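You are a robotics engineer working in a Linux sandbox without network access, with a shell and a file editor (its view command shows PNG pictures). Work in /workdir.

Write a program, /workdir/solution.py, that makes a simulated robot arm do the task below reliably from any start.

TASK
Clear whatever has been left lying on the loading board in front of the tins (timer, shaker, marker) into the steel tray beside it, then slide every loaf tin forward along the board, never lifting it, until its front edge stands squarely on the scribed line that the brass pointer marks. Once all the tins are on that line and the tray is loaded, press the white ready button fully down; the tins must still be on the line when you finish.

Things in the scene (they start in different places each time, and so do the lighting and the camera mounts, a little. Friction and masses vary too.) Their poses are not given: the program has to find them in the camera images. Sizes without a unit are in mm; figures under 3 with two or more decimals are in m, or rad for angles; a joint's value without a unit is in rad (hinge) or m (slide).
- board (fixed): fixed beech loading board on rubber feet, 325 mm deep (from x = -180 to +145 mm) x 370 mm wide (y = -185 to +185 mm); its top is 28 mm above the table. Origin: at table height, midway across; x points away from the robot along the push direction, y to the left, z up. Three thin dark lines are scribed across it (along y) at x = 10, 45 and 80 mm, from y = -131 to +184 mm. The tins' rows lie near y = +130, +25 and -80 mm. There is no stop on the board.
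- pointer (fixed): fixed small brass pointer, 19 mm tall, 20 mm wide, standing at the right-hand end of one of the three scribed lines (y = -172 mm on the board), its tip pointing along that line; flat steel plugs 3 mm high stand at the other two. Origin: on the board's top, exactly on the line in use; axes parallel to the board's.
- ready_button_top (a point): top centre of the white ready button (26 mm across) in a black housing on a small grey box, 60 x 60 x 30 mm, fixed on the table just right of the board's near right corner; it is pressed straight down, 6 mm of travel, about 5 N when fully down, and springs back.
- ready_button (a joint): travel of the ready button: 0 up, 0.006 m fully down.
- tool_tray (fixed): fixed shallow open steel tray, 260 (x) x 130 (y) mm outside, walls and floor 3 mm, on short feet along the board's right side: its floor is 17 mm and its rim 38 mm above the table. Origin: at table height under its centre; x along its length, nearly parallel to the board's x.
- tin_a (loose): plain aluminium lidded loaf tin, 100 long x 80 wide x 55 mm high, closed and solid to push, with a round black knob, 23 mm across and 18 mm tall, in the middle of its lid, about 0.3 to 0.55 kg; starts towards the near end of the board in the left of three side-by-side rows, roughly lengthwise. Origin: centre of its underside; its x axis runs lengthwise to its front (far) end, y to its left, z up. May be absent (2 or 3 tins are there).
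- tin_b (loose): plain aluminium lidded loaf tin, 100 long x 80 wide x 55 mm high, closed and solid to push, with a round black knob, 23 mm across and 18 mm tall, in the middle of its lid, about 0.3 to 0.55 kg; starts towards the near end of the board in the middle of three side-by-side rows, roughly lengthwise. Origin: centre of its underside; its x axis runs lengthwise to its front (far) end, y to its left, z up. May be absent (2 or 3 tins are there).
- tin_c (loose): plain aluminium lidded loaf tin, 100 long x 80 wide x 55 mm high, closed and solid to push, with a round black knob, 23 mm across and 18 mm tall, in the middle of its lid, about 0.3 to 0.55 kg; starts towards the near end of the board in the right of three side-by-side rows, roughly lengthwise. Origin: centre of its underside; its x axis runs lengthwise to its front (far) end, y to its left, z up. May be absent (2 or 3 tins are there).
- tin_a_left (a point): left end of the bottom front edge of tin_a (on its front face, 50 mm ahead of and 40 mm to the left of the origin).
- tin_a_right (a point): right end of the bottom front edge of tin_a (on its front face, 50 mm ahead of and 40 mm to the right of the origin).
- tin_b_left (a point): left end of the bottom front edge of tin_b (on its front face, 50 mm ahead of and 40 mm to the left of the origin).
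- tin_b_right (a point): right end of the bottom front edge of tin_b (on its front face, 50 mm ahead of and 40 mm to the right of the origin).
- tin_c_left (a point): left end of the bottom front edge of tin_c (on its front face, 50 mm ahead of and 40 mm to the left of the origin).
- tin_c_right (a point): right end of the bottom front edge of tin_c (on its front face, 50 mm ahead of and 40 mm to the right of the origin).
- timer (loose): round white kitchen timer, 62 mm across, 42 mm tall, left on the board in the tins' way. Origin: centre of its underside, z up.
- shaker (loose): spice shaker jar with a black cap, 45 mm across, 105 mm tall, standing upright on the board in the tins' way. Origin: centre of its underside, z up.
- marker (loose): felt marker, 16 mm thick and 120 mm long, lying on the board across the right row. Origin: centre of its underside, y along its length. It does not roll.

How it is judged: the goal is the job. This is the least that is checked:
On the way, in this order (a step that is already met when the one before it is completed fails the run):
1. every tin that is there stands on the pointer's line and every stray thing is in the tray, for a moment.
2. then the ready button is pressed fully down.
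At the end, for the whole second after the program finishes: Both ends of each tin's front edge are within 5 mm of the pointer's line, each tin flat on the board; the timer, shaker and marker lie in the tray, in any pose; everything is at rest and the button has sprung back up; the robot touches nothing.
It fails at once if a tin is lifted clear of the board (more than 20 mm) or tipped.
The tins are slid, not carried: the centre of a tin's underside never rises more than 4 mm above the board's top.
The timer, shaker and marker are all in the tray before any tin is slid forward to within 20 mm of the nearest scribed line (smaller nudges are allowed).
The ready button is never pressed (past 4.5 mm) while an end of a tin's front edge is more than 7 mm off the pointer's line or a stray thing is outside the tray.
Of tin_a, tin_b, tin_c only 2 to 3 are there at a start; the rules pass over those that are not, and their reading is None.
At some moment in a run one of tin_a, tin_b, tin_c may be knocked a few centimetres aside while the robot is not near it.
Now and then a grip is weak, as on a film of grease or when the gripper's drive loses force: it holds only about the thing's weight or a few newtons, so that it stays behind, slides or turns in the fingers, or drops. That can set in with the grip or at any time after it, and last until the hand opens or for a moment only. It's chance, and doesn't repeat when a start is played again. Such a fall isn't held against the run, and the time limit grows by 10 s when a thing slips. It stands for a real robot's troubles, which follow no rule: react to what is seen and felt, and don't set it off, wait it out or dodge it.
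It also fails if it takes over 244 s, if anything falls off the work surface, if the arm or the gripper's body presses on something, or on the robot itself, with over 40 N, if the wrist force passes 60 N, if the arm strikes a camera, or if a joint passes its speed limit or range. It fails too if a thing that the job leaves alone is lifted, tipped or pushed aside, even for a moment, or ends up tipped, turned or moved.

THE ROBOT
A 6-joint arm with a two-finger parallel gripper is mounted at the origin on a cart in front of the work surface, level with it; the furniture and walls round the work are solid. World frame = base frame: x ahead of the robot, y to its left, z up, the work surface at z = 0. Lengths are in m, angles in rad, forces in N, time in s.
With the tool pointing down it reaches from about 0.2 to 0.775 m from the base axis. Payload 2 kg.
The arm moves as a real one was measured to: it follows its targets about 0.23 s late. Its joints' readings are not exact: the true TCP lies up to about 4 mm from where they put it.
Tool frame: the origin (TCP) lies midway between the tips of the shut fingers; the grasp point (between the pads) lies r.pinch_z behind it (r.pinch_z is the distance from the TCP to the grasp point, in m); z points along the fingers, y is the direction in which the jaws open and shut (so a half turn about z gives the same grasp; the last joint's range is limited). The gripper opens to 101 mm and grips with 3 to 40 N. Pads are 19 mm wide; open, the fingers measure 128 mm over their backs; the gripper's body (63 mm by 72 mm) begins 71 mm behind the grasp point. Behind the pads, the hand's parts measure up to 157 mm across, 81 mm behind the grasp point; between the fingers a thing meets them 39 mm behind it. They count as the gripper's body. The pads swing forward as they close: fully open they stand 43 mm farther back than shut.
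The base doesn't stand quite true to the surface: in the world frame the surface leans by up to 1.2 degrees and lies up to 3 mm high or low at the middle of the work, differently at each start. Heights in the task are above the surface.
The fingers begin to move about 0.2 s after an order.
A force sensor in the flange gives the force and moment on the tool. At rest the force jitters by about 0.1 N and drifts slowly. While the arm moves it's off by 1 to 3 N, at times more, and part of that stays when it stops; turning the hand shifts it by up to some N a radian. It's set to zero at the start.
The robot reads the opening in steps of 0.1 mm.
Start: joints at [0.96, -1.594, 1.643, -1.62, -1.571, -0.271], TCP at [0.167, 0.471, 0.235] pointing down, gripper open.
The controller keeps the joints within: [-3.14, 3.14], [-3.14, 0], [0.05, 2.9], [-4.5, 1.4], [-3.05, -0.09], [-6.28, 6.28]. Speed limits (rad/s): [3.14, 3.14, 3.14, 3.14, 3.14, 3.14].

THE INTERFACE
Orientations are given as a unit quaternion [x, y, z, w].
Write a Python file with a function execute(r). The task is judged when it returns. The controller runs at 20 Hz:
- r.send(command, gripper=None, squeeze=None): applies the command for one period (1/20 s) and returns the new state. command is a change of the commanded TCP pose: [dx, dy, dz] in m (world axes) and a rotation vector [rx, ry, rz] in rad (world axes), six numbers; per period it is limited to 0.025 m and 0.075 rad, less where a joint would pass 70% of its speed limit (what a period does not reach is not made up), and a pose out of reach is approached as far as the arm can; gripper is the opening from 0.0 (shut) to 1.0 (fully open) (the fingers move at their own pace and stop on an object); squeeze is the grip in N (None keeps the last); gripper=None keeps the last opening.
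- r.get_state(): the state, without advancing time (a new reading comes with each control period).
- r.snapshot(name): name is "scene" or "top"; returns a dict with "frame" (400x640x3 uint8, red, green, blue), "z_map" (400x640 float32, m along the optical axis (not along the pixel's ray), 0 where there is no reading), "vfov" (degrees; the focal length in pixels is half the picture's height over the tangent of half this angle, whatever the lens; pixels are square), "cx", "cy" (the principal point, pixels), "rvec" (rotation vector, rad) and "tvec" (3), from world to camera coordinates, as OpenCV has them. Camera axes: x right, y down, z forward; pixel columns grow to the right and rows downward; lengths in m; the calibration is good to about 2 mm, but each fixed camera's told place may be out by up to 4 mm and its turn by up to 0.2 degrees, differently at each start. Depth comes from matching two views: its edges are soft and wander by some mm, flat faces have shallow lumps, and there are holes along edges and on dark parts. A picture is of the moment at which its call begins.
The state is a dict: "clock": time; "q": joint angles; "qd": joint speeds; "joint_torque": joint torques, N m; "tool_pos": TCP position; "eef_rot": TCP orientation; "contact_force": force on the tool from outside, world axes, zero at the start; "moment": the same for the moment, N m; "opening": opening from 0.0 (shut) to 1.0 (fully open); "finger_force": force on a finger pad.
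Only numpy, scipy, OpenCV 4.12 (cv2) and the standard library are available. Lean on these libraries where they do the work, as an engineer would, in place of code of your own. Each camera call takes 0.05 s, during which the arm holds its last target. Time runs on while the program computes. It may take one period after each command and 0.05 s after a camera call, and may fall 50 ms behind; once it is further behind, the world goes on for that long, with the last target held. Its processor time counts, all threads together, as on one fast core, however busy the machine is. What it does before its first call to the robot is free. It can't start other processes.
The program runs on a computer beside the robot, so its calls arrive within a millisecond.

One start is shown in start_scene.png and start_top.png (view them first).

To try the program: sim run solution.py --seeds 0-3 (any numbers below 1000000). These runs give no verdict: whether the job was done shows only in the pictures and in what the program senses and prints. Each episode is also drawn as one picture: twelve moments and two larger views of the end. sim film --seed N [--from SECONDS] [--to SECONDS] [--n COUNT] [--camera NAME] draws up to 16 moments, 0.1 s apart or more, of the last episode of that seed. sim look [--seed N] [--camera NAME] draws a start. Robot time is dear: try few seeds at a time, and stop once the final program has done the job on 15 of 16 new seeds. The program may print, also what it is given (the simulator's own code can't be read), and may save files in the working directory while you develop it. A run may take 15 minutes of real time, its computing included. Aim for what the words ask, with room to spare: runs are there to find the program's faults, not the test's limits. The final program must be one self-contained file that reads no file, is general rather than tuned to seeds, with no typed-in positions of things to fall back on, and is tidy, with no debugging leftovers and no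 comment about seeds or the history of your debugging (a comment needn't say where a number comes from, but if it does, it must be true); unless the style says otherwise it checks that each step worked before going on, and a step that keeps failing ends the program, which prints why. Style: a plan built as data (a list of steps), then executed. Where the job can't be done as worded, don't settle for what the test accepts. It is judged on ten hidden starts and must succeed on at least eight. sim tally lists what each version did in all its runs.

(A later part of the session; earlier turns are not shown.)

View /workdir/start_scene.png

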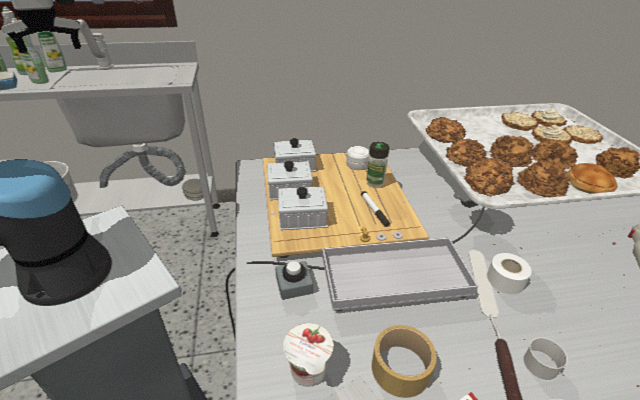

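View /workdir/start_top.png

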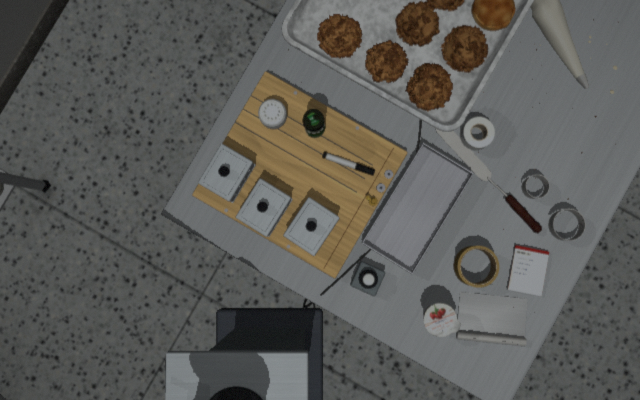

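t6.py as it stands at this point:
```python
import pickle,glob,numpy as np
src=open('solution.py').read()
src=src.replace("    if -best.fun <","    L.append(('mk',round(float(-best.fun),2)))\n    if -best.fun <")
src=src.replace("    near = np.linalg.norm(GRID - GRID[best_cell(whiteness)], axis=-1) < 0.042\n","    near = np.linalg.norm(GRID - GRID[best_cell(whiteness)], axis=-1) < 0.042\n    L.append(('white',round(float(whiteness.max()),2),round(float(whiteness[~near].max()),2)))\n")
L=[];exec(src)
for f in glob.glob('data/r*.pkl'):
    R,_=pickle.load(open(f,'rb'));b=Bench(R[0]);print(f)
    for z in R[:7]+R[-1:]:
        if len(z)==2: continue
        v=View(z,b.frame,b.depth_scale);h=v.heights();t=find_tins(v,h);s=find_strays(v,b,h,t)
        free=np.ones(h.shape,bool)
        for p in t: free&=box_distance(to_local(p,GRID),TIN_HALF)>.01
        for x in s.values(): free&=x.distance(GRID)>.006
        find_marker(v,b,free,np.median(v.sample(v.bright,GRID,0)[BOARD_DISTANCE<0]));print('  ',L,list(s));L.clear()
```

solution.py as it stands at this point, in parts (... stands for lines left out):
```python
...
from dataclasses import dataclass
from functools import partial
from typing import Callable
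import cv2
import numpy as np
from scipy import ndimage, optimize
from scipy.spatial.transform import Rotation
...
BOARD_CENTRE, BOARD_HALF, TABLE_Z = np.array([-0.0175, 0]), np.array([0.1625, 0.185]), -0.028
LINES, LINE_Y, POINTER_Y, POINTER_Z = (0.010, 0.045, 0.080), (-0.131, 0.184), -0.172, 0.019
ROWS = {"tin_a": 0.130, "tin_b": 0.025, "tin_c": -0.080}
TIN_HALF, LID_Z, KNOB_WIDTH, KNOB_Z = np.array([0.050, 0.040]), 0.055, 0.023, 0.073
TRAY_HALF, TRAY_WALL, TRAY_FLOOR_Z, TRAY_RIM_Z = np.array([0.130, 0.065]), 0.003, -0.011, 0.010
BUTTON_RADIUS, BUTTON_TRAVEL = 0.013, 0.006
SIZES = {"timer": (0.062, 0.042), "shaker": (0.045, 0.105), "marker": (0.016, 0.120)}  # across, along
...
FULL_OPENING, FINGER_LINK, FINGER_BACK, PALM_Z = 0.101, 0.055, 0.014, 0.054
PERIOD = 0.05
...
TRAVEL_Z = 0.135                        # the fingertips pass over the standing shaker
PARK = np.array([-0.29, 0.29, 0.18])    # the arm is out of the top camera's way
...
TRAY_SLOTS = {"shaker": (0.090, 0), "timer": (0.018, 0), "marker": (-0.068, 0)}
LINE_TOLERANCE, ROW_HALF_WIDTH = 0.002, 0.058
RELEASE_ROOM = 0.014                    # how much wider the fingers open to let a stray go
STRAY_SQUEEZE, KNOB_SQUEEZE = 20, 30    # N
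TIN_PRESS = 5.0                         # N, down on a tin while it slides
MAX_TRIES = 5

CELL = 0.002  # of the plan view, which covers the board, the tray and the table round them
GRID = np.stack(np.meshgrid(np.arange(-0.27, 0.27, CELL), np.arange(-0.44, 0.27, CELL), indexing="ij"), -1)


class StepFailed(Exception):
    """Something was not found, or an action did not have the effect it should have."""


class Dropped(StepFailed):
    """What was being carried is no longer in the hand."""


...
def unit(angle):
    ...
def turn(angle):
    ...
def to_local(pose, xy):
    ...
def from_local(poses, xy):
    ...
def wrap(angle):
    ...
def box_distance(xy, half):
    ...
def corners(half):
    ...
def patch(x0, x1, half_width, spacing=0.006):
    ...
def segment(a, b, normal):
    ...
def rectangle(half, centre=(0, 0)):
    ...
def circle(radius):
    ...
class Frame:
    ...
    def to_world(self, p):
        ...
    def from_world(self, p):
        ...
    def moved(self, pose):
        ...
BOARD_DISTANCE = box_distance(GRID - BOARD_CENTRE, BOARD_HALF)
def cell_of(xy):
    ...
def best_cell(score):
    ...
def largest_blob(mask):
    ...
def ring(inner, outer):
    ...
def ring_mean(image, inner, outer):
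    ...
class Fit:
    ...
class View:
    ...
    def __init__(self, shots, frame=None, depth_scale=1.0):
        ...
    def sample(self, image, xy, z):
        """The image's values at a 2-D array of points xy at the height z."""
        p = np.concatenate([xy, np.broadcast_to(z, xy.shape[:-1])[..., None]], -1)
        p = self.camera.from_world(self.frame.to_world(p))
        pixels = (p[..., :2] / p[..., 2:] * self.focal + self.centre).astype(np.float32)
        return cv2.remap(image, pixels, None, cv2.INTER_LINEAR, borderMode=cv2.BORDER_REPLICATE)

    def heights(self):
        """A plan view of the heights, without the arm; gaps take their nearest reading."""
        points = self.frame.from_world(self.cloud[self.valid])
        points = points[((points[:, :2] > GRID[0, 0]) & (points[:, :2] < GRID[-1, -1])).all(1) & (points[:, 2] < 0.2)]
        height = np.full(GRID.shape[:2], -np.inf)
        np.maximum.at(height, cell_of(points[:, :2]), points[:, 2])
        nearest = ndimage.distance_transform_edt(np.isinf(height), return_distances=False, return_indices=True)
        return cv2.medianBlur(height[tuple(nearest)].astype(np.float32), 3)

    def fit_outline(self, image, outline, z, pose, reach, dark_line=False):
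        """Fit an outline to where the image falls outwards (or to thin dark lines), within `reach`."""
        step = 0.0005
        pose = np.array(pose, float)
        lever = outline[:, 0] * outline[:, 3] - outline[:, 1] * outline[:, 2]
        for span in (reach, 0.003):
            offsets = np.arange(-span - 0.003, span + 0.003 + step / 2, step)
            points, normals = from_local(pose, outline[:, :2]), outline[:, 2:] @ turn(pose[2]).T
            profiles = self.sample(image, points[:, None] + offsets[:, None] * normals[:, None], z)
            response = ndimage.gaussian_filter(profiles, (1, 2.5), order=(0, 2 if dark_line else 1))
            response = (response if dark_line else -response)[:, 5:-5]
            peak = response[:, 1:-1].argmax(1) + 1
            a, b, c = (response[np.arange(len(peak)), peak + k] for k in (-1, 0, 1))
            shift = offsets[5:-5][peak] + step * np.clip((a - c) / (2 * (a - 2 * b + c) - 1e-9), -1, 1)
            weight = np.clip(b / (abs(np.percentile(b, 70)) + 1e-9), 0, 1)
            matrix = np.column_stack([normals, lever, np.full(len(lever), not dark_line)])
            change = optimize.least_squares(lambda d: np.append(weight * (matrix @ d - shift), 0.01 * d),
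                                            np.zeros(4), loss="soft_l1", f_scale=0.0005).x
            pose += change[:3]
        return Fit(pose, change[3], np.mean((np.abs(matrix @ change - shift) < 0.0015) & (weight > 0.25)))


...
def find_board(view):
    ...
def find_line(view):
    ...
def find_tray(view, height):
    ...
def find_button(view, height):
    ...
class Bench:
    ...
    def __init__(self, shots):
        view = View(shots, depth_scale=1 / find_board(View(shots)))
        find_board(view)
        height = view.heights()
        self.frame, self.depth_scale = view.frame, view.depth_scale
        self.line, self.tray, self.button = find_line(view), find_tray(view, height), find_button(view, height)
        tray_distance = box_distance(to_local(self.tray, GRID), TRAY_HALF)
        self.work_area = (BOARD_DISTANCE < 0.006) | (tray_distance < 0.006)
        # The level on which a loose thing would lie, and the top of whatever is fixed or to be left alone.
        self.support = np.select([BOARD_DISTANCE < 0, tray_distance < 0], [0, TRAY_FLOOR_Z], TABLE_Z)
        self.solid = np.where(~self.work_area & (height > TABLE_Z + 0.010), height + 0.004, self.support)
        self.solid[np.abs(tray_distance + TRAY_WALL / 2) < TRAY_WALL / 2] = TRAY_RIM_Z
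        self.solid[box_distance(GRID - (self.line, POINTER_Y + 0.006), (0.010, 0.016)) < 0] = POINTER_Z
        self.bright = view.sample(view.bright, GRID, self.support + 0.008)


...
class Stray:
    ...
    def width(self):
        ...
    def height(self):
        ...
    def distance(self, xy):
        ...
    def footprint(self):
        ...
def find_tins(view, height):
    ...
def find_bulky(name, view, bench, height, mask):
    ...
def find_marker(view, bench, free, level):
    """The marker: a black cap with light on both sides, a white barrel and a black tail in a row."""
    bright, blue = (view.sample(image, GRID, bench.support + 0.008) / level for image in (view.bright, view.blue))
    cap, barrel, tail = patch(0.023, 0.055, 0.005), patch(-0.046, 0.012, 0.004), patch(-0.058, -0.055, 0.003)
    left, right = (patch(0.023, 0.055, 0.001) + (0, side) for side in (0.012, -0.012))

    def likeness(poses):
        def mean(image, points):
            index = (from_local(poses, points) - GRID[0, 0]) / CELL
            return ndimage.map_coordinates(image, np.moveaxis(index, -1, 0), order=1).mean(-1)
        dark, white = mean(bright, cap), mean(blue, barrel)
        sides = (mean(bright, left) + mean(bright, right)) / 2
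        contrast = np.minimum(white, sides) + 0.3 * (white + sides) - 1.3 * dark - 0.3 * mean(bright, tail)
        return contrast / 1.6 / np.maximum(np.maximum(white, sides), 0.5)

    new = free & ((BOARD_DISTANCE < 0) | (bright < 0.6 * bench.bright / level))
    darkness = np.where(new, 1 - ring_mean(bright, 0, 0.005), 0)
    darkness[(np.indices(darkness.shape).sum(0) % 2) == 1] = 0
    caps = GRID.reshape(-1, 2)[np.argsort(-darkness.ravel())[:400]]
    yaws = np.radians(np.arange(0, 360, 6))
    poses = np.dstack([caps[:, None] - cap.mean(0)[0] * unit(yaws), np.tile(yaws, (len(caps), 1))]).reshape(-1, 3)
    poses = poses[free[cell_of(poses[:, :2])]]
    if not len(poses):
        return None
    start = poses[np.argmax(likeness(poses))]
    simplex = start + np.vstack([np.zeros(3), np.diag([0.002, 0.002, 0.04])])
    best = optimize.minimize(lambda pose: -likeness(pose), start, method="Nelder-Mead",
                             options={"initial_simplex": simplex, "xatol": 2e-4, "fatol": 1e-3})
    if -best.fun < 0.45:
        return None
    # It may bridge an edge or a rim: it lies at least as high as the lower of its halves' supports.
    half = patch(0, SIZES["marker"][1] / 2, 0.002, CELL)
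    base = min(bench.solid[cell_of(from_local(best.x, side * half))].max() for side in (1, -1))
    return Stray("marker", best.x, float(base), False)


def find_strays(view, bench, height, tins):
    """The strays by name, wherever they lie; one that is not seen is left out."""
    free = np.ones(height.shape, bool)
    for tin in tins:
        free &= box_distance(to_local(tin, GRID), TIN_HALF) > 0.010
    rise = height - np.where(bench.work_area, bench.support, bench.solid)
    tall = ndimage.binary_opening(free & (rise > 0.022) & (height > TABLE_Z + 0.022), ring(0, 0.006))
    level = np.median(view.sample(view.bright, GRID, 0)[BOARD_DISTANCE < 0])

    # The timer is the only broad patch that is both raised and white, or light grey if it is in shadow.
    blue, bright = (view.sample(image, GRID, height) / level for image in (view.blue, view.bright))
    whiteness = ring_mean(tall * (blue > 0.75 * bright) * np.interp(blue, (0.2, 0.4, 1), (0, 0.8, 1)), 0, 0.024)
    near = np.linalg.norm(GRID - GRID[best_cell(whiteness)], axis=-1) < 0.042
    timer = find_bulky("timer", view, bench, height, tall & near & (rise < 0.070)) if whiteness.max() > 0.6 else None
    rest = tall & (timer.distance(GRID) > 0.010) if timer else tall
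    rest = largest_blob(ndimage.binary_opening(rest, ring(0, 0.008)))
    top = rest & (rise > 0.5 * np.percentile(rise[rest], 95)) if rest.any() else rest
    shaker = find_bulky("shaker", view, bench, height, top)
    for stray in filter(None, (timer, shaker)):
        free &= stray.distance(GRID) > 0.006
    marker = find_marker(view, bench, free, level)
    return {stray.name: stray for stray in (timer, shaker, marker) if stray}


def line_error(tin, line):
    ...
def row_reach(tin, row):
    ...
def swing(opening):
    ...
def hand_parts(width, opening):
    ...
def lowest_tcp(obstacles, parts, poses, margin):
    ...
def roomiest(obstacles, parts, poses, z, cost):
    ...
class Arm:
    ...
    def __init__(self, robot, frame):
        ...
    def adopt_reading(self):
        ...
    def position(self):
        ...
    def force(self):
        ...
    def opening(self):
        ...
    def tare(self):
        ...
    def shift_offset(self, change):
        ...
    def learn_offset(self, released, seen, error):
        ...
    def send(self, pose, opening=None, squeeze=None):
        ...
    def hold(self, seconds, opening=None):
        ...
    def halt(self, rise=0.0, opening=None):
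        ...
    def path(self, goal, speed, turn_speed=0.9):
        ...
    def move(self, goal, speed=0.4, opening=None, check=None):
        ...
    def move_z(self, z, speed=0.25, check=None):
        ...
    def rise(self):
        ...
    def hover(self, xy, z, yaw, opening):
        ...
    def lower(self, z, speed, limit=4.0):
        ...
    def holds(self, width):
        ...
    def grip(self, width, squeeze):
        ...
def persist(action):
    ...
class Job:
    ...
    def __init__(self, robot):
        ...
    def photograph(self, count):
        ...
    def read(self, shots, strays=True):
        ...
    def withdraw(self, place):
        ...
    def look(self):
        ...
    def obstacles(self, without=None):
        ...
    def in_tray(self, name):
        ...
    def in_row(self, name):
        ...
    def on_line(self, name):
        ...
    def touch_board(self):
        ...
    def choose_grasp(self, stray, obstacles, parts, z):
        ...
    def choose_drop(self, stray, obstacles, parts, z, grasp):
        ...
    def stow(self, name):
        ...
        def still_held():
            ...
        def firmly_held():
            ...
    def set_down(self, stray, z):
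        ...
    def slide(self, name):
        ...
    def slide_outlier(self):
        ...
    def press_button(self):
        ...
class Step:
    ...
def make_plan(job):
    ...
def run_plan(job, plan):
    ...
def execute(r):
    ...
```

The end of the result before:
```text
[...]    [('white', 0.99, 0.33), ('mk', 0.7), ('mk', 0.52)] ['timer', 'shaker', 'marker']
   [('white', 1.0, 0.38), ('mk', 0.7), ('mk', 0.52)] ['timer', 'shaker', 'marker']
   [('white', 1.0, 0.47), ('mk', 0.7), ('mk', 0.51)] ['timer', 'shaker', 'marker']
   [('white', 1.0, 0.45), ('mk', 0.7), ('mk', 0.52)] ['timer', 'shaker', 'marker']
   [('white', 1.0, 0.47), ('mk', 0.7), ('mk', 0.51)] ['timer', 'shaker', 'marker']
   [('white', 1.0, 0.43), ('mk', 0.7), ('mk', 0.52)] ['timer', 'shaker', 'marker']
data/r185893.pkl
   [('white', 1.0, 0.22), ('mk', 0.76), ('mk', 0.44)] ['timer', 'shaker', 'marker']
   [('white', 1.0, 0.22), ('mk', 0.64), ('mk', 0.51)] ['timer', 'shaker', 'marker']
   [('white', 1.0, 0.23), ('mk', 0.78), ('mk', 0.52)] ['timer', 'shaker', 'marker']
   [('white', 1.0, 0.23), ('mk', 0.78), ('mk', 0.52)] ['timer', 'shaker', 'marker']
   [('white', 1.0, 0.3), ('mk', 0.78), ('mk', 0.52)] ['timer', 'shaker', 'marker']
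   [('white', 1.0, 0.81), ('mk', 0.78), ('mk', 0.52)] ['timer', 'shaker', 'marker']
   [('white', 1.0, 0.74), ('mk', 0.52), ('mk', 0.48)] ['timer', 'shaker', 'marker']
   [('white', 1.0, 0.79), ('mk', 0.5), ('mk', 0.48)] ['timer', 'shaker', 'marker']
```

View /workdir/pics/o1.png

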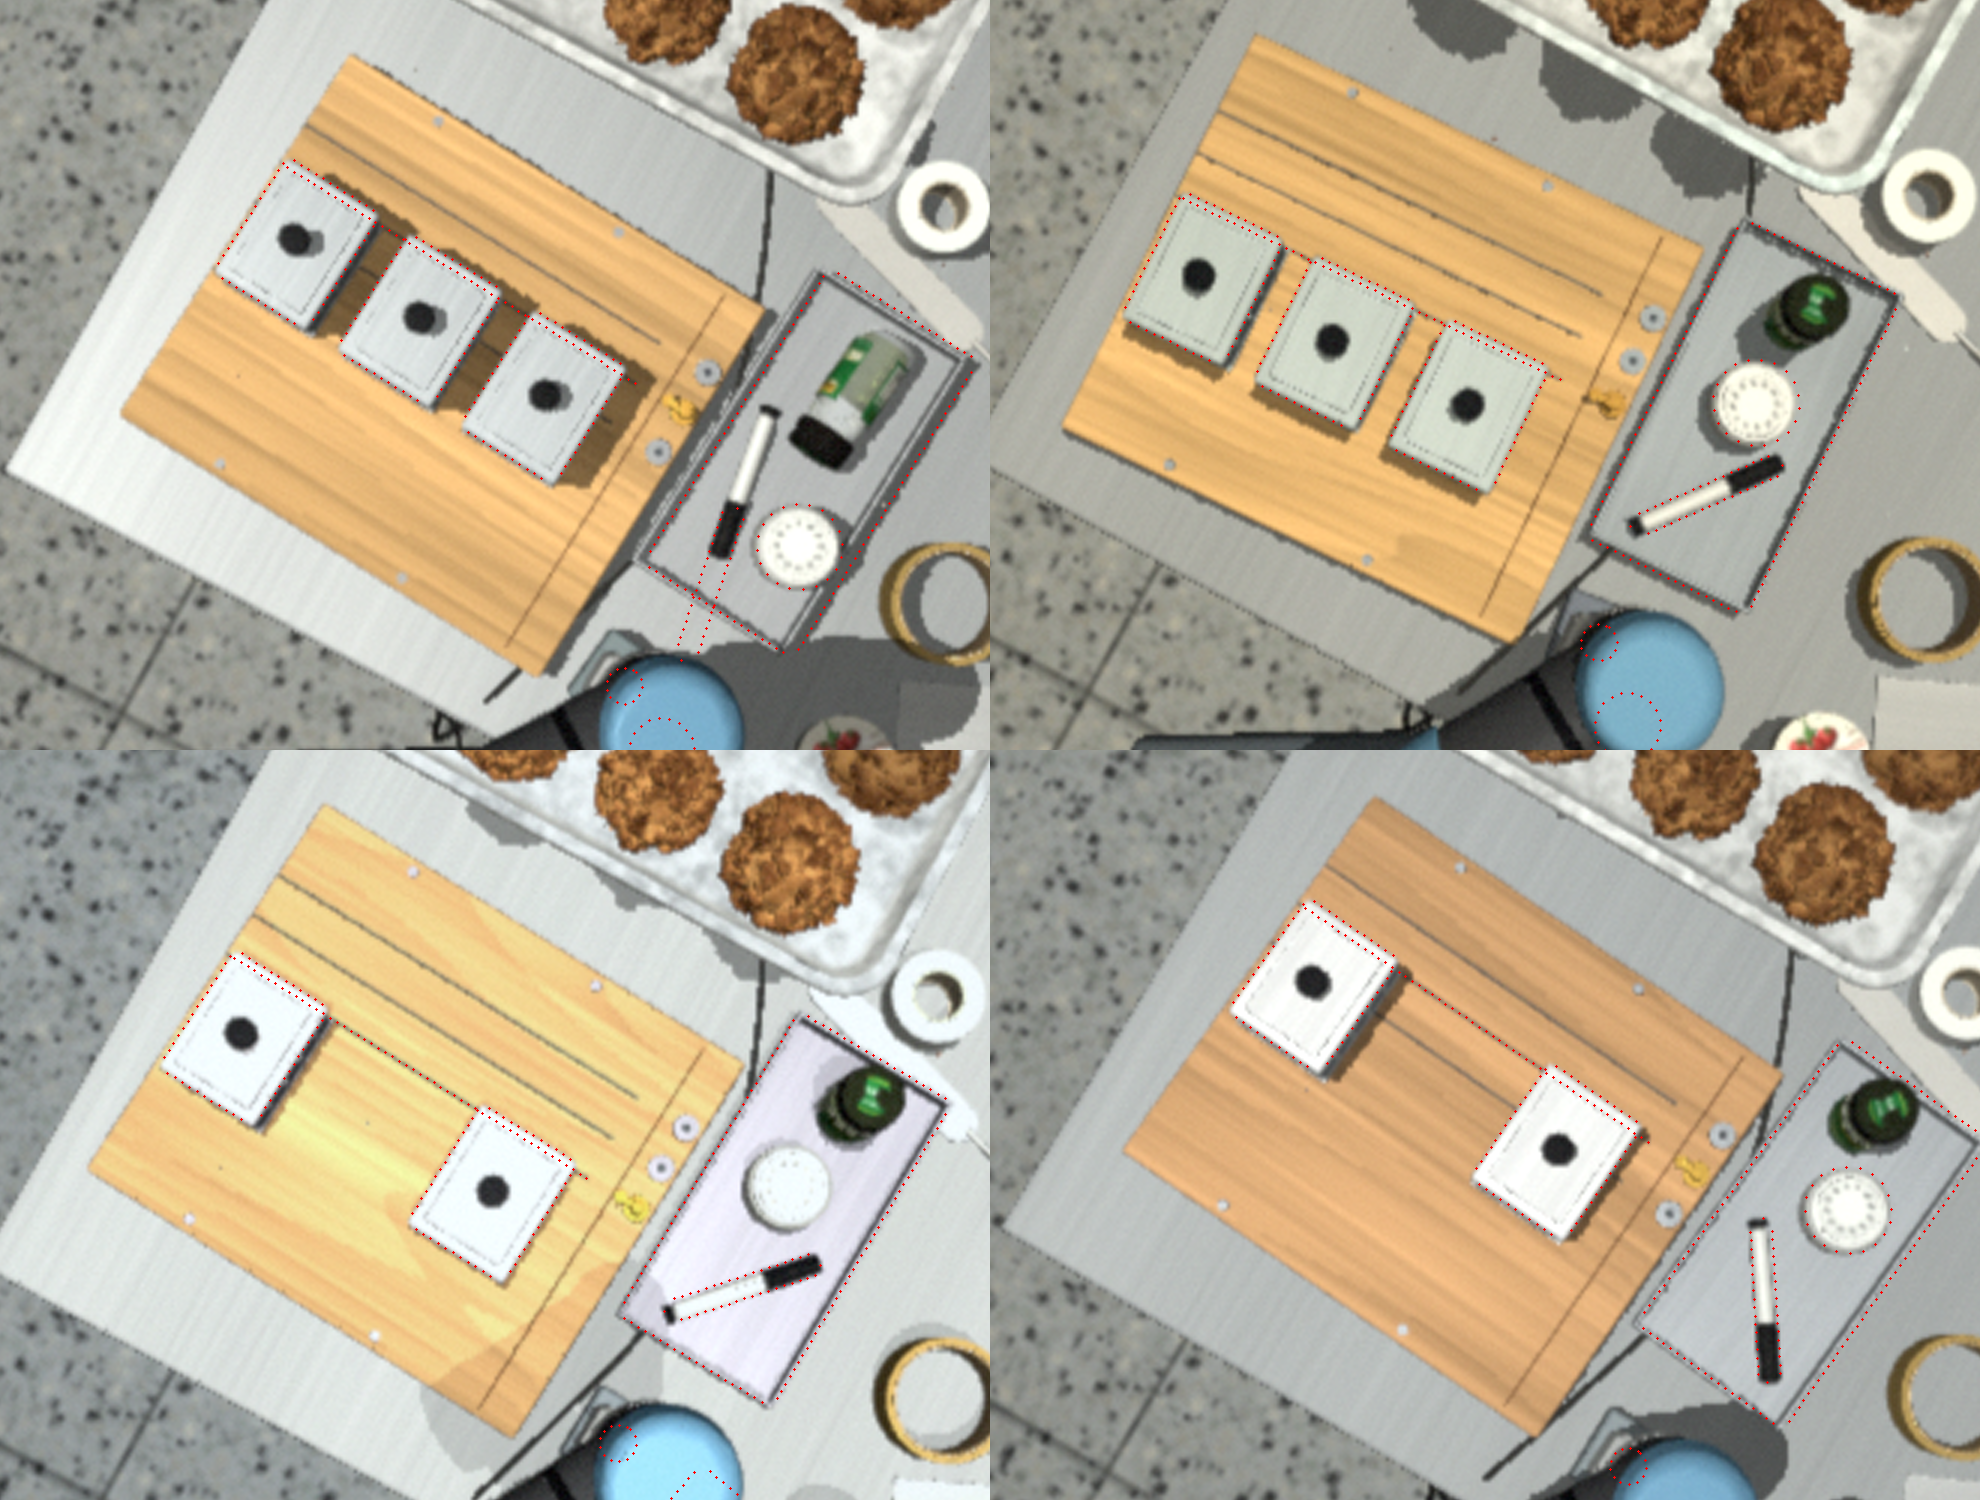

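```bash
cd /workdir; python3 - <<'E'
s=open('solution.py').read()
def rep(a,b):
    global s
    assert s.count(a)==1,a
    s=s.replace(a,b)
a=s.index("    def heights(self)");b=s.index("    def fit_outline")
s=s[:a]+'''    def heights(self):
        """A plan view of the heights, without the arm; small gaps take their nearest reading."""
        points = self.frame.from_world(self.cloud)
        arm = cv2.dilate((self.valid & (points[..., 2] > 0.2)).astype(np.uint8), np.ones((17, 17))) > 0
        points = points[self.valid & ~arm]
        points = points[((points[:, :2] > GRID[0, 0]) & (points[:, :2] < GRID[-1, -1])).all(1)]
        height = np.full(GRID.shape[:2], -np.inf)
        np.maximum.at(height, cell_of(points[:, :2]), points[:, 2])
        gap, nearest = ndimage.distance_transform_edt(np.isinf(height), CELL, return_indices=True)
        return cv2.medianBlur(np.where(gap < 0.025, height[tuple(nearest)], UNSEEN_Z).astype(np.float32), 3)

'''+s[b:]
rep("""indexing="ij"), -1)


class StepFailed""","""indexing="ij"), -1)
UNSEEN_Z = -1.0


class StepFailed""")
rep("""        # The level on which""","""        self.surface = self.work_area | ndimage.binary_erosion(height > TABLE_Z - 0.012, ring(0, 0.010))
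        # The level on which""")
rep("    free = np.ones(height.shape, bool)\n","    free = bench.surface.copy()\n")
rep("""    left, right = (patch(0.023, 0.055, 0.001) + (0, side) for side in (0.012, -0.012))
""","""
    def beside(x0, x1, distance):
        return np.vstack([patch(x0, x1, 0) + (0, side) for side in (distance, -distance)])
    by_cap, by_barrel, by_tail = beside(0.023, 0.055, 0.012), beside(-0.046, 0.012, 0.008), beside(-0.058, -0.055, 0.013)
""")
rep("""        dark, white = mean(bright, cap), mean(blue, barrel)
        sides = (mean(bright, left) + mean(bright, right)) / 2
        contrast = np.minimum(white, sides) + 0.3 * (white + sides) - 1.3 * dark - 0.3 * mean(bright, tail)
        return contrast / 1.6 / np.maximum(np.maximum(white, sides), 0.5)
""","""        white, sides = mean(blue, barrel), mean(bright, by_cap)
        contrast = ((white + sides) / 2 - mean(bright, cap) + white - mean(blue, by_barrel)
                    + 0.5 * (mean(bright, by_tail) - mean(bright, tail)))
        return contrast / np.maximum(np.maximum(white, sides), 0.5)
""")
rep("patch(-0.046, 0.012, 0.004)","patch(-0.046, 0.012, 0.002)")
open('solution.py','w').write(s)
t=open('t6.py').read().replace("        if len(z)==2: continue\n","").replace("R[:7]+R[-1:]","R[:7]+R[-2:]").replace("np.ones(h.shape,bool)","b.surface.copy()").replace("list(s));","{n[0]:(x.pose*[1e3,1e3,57.3]).round().tolist() for n,x in s.items()});")
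t=t.replace("for f in glob.glob('data/r*.pkl'):\n    R,_=pickle.load(open(f,'rb'));","for f in glob.glob('data/r*.pkl')+glob.glob('data/s[467]*'):\n    R=pickle.load(open(f,'rb'));R=[R['top']] if '/s' in f else R[0];")
open('t6.py','w').write(t)
E
python3 t6.py | uniq
```

```text
data/r187275.pkl
   [('white', 1.0, 0.22), ('mk', 1.53), ('mk', 0.57)] {'t': [87.0, 15.0, 0.0], 's': [82.0, 118.0, 0.0], 'm': [55.0, -82.0, 281.0]}
   [('white', 1.0, 0.23), ('mk', 1.38), ('mk', 0.82)] {'t': [87.0, 15.0, 0.0], 's': [82.0, 118.0, 0.0], 'm': [7.0, -237.0, 292.0]}
   [('white', 1.0, 0.22), ('mk', 1.31), ('mk', 0.82)] {'t': [87.0, 15.0, 0.0], 's': [82.0, 118.0, 0.0], 'm': [1.0, -241.0, 291.0]}
   [('white', 1.0, 0.21), ('mk', 1.29), ('mk', 0.82)] {'t': [87.0, 15.0, 0.0], 's': [82.0, 118.0, 0.0], 'm': [1.0, -270.0, 322.0]}
   [('white', 1.0, 0.17), ('mk', 1.29), ('mk', 0.8)] {'t': [99.0, -157.0, 0.0], 's': [82.0, 118.0, 0.0], 'm': [2.0, -270.0, 322.0]}
   [('white', 1.0, 0.24), ('mk', 1.29), ('mk', 0.81)] {'t': [79.0, -256.0, 0.0], 's': [82.0, 118.0, 0.0], 'm': [2.0, -270.0, 322.0]}
   [('white', 1.0, 0.23), ('mk', 1.29), ('mk', 0.76)] {'t': [79.0, -256.0, 0.0], 's': [121.0, -60.0, 0.0], 'm': [2.0, -270.0, 322.0]}
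   [('white', 1.0, 0.26), ('mk', 1.27), ('mk', 1.12)] {'t': [79.0, -256.0, 0.0], 's': [154.0, -267.0, 0.0], 'm': [2.0, -270.0, 322.0]}
   [('white', 1.0, 0.36), ('mk', 1.29), ('mk', 0.93)] {'t': [79.0, -256.0, 0.0], 's': [154.0, -267.0, 0.0], 'm': [1.0, -270.0, 322.0]}
data/r182586.pkl
   [('white', 1.0, 0.21), ('mk', 1.51), ('mk', 0.58)] {'t': [63.0, 22.0, 0.0], 's': [93.0, 125.0, 0.0], 'm': [94.0, -82.0, 258.0]}
   [('white', 1.0, 0.2), ('mk', 1.24), ('mk', 0.79)] {'t': [63.0, 22.0, 0.0], 's': [93.0, 125.0, 0.0], 'm': [-3.0, -265.0, 219.0]}
   [('white', 1.0, 0.19), ('mk', 1.24), ('mk', 0.99)] {'t': [82.0, -275.0, 0.0], 's': [93.0, 125.0, 0.0], 'm': [-3.0, -265.0, 219.0]}
   [('white', 1.0, 0.24), ('mk', 1.24), ('mk', 0.99)] {'t': [82.0, -275.0, 0.0], 's': [145.0, -250.0, 0.0], 'm': [-3.0, -265.0, 219.0]}
   [('white', 1.0, 0.32), ('mk', 1.24), ('mk', 0.91)] {'t': [82.0, -275.0, 0.0], 's': [145.0, -250.0, 0.0], 'm': [-3.0, -265.0, 219.0]}
   [('white', 1.0, 0.28), ('mk', 1.24), ('mk', 0.81)] {'t': [82.0, -275.0, 0.0], 's': [145.0, -250.0, 0.0], 'm': [-3.0, -265.0, 219.0]}
   [('white', 1.0, 0.31), ('mk', 1.25), ('mk', 0.81)] {'t': [82.0, -275.0, 0.0], 's': [145.0, -250.0, 0.0], 'm': [-3.0, -265.0, 219.0]}
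   [('white', 1.0, 0.3), ('mk', 1.24), ('mk', 0.99)] {'t': [82.0, -275.0, 0.0], 's': [145.0, -250.0, 0.0], 'm': [-3.0, -265.0, 219.0]}
   [('white', 1.0, 0.32), ('mk', 1.24), ('mk', 0.81)] {'t': [82.0, -275.0, 0.0], 's': [145.0, -250.0, 0.0], 'm': [-3.0, -265.0, 219.0]}
data/r178839.pkl
   [('white', 1.0, 0.18), ('mk', 1.49), ('mk', 0.7)] {'t': [77.0, 126.0, 0.0], 's': [79.0, 25.0, 0.0], 'm': [64.0, -76.0, 259.0]}
   [('white', 1.0, 0.18), ('mk', 1.33), ('mk', 0.87)] {'t': [77.0, 126.0, 0.0], 's': [79.0, 25.0, 0.0], 'm': [26.0, -238.0, 192.0]}
   [('white', 1.0, 0.67), ('mk', 1.33), ('mk', 0.87)] {'t': [78.0, 126.0, 0.0], 's': [11.0, 78.0, -176.0], 'm': [26.0, -238.0, 192.0]}
   [('white', 1.0, 0.75), ('mk', 1.34), ('mk', 0.87)] {'t': [78.0, 128.0, 0.0], 's': [124.0, -271.0, 174.0], 'm': [26.0, -238.0, 192.0]}
   [('white', 1.0, 0.74), ('mk', 1.34), ('mk', 0.87)] {'t': [10.0, -150.0, 0.0], 's': [123.0, -271.0, 175.0], 'm': [26.0, -238.0, 192.0]}
   [('white', 1.0, 0.76), ('mk', 1.33), ('mk', 0.87)] {'t': [3.0, -293.0, 0.0], 's': [124.0, -271.0, 173.0], 'm': [26.0, -238.0, 192.0]}
   [('white', 1.0, 0.71), ('mk', 1.33), ('mk', 0.87)] {'t': [3.0, -293.0, 0.0], 's': [122.0, -270.0, 173.0], 'm': [26.0, -238.0, 192.0]}
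   [('white', 1.0, 0.74), ('mk', 1.34), ('mk', 1.1)] {'t': [3.0, -293.0, 0.0], 's': [124.0, -272.0, 172.0], 'm': [26.0, -238.0, 192.0]}
   [('white', 1.0, 0.75), ('mk', 1.33), ('mk', 0.87)] {'t': [3.0, -293.0, 0.0], 's': [122.0, -271.0, 173.0], 'm': [26.0, -238.0, 192.0]}
data/r191548.pkl
   [('white', 1.0, 0.18), ('mk', 1.63), ('mk', 0.69)] {'t': [72.0, 111.0, 0.0], 's': [78.0, 16.0, 0.0], 'm': [73.0, -73.0, 280.0]}
   [('white', 1.0, 0.19), ('mk', 1.31), ('mk', 0.68)] {'t': [72.0, 111.0, 0.0], 's': [78.0, 16.0, 0.0], 'm': [-20.0, -263.0, 320.0]}
   [('white', 0.99, 0.33), ('mk', 1.31), ('mk', 1.02)] {'t': [72.0, 111.0, 0.0], 's': [123.0, -265.0, 0.0], 'm': [-20.0, -263.0, 320.0]}
   [('white', 1.0, 0.38), ('mk', 1.31), ('mk', 1.02)] {'t': [53.0, -263.0, 0.0], 's': [123.0, -265.0, 0.0], 'm': [-20.0, -263.0, 320.0]}
   [('white', 1.0, 0.47), ('mk', 1.31), ('mk', 1.02)] {'t': [53.0, -263.0, 0.0], 's': [123.0, -265.0, 0.0], 'm': [-20.0, -263.0, 320.0]}
   [('white', 1.0, 0.45), ('mk', 1.31), ('mk', 1.02)] {'t': [53.0, -263.0, 0.0], 's': [123.0, -265.0, 0.0], 'm': [-20.0, -263.0, 320.0]}
   [('white', 1.0, 0.47), ('mk', 1.31), ('mk', 1.02)] {'t': [53.0, -263.0, 0.0], 's': [123.0, -265.0, 0.0], 'm': [-20.0, -263.0, 320.0]}
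   [('white', 1.0, 0.49), ('mk', 1.31), ('mk', 1.02)] {'t': [53.0, -263.0, 0.0], 's': [123.0, -265.0, 0.0], 'm': [-20.0, -263.0, 320.0]}
   [('white', 1.0, 0.43), ('mk', 1.31), ('mk', 1.02)] {'t': [53.0, -263.0, 0.0], 's': [123.0, -265.0, 0.0], 'm': [-20.0, -263.0, 320.0]}
data/r185893.pkl
   [('white', 1.0, 0.22), ('mk', 1.52), ('mk', 0.64)] {'t': [82.0, 23.0, 0.0], 's': [86.0, 121.0, 0.0], 'm': [87.0, -72.0, 280.0]}
   [('white', 1.0, 0.22), ('mk', 1.49), ('mk', 0.73)] {'t': [82.0, 23.0, 0.0], 's': [86.0, 121.0, 0.0], 'm': [53.0, -169.0, 311.0]}
   [('white', 1.0, 0.23), ('mk', 1.35), ('mk', 0.67)] {'t': [82.0, 23.0, 0.0], 's': [86.0, 121.0, 0.0], 'm': [14.0, -273.0, 339.0]}
   [('white', 1.0, 0.23), ('mk', 1.35), ('mk', 0.64)] {'t': [91.0, -103.0, 0.0], 's': [86.0, 121.0, 0.0], 'm': [14.0, -273.0, 339.0]}
   [('white', 1.0, 0.17), ('mk', 1.35), ('mk', 0.64)] {'t': [84.0, -245.0, 0.0], 's': [86.0, 121.0, 0.0], 'm': [14.0, -273.0, 339.0]}
   [('white', 1.0, 0.81), ('mk', 1.35), ('mk', 0.66)] {'t': [84.0, -245.0, 0.0], 's': [115.0, -104.0, 105.0], 'm': [14.0, -273.0, 339.0]}
   [('white', 1.0, 0.74), ('mk', 0.67), ('mk', 0.66)] {'t': [84.0, -245.0, 0.0], 's': [11.0, -251.0, 134.0], 'm': [97.0, -308.0, 161.0]}
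   [('white', 1.0, 0.82), ('mk', 1.01), ('mk', 0.77)] {'t': [84.0, -245.0, 0.0], 's': [12.0, -250.0, 133.0], 'm': [-98.0, -267.0, 190.0]}
   [('white', 1.0, 0.79), ('mk', 0.67), ('mk', 0.51)] {'t': [84.0, -245.0, 0.0], 's': [11.0, -252.0, 137.0], 'm': [25.0, -306.0, 17.0]}
data/s7_10278.pkl
   [('white', 1.0, 0.24), ('mk', 1.59), ('mk', 0.94)] {'t': [90.0, 113.0, 0.0], 's': [73.0, 26.0, 0.0], 'm': [50.0, -77.0, 280.0]}
data/s4_7567.pkl
   [('white', 1.0, 0.18), ('mk', 1.53), ('mk', 0.85)] {'t': [62.0, 112.0, 0.0], 's': [89.0, 16.0, 0.0], 'm': [73.0, -77.0, 256.0]}
data/s6_9185.pkl
   [('white', 1.0, 0.19), ('mk', 1.32), ('mk', 0.7)] {'t': [60.0, 124.0, 0.0], 's': [93.0, 13.0, 0.0], 'm': [94.0, -85.0, 278.0]}
```

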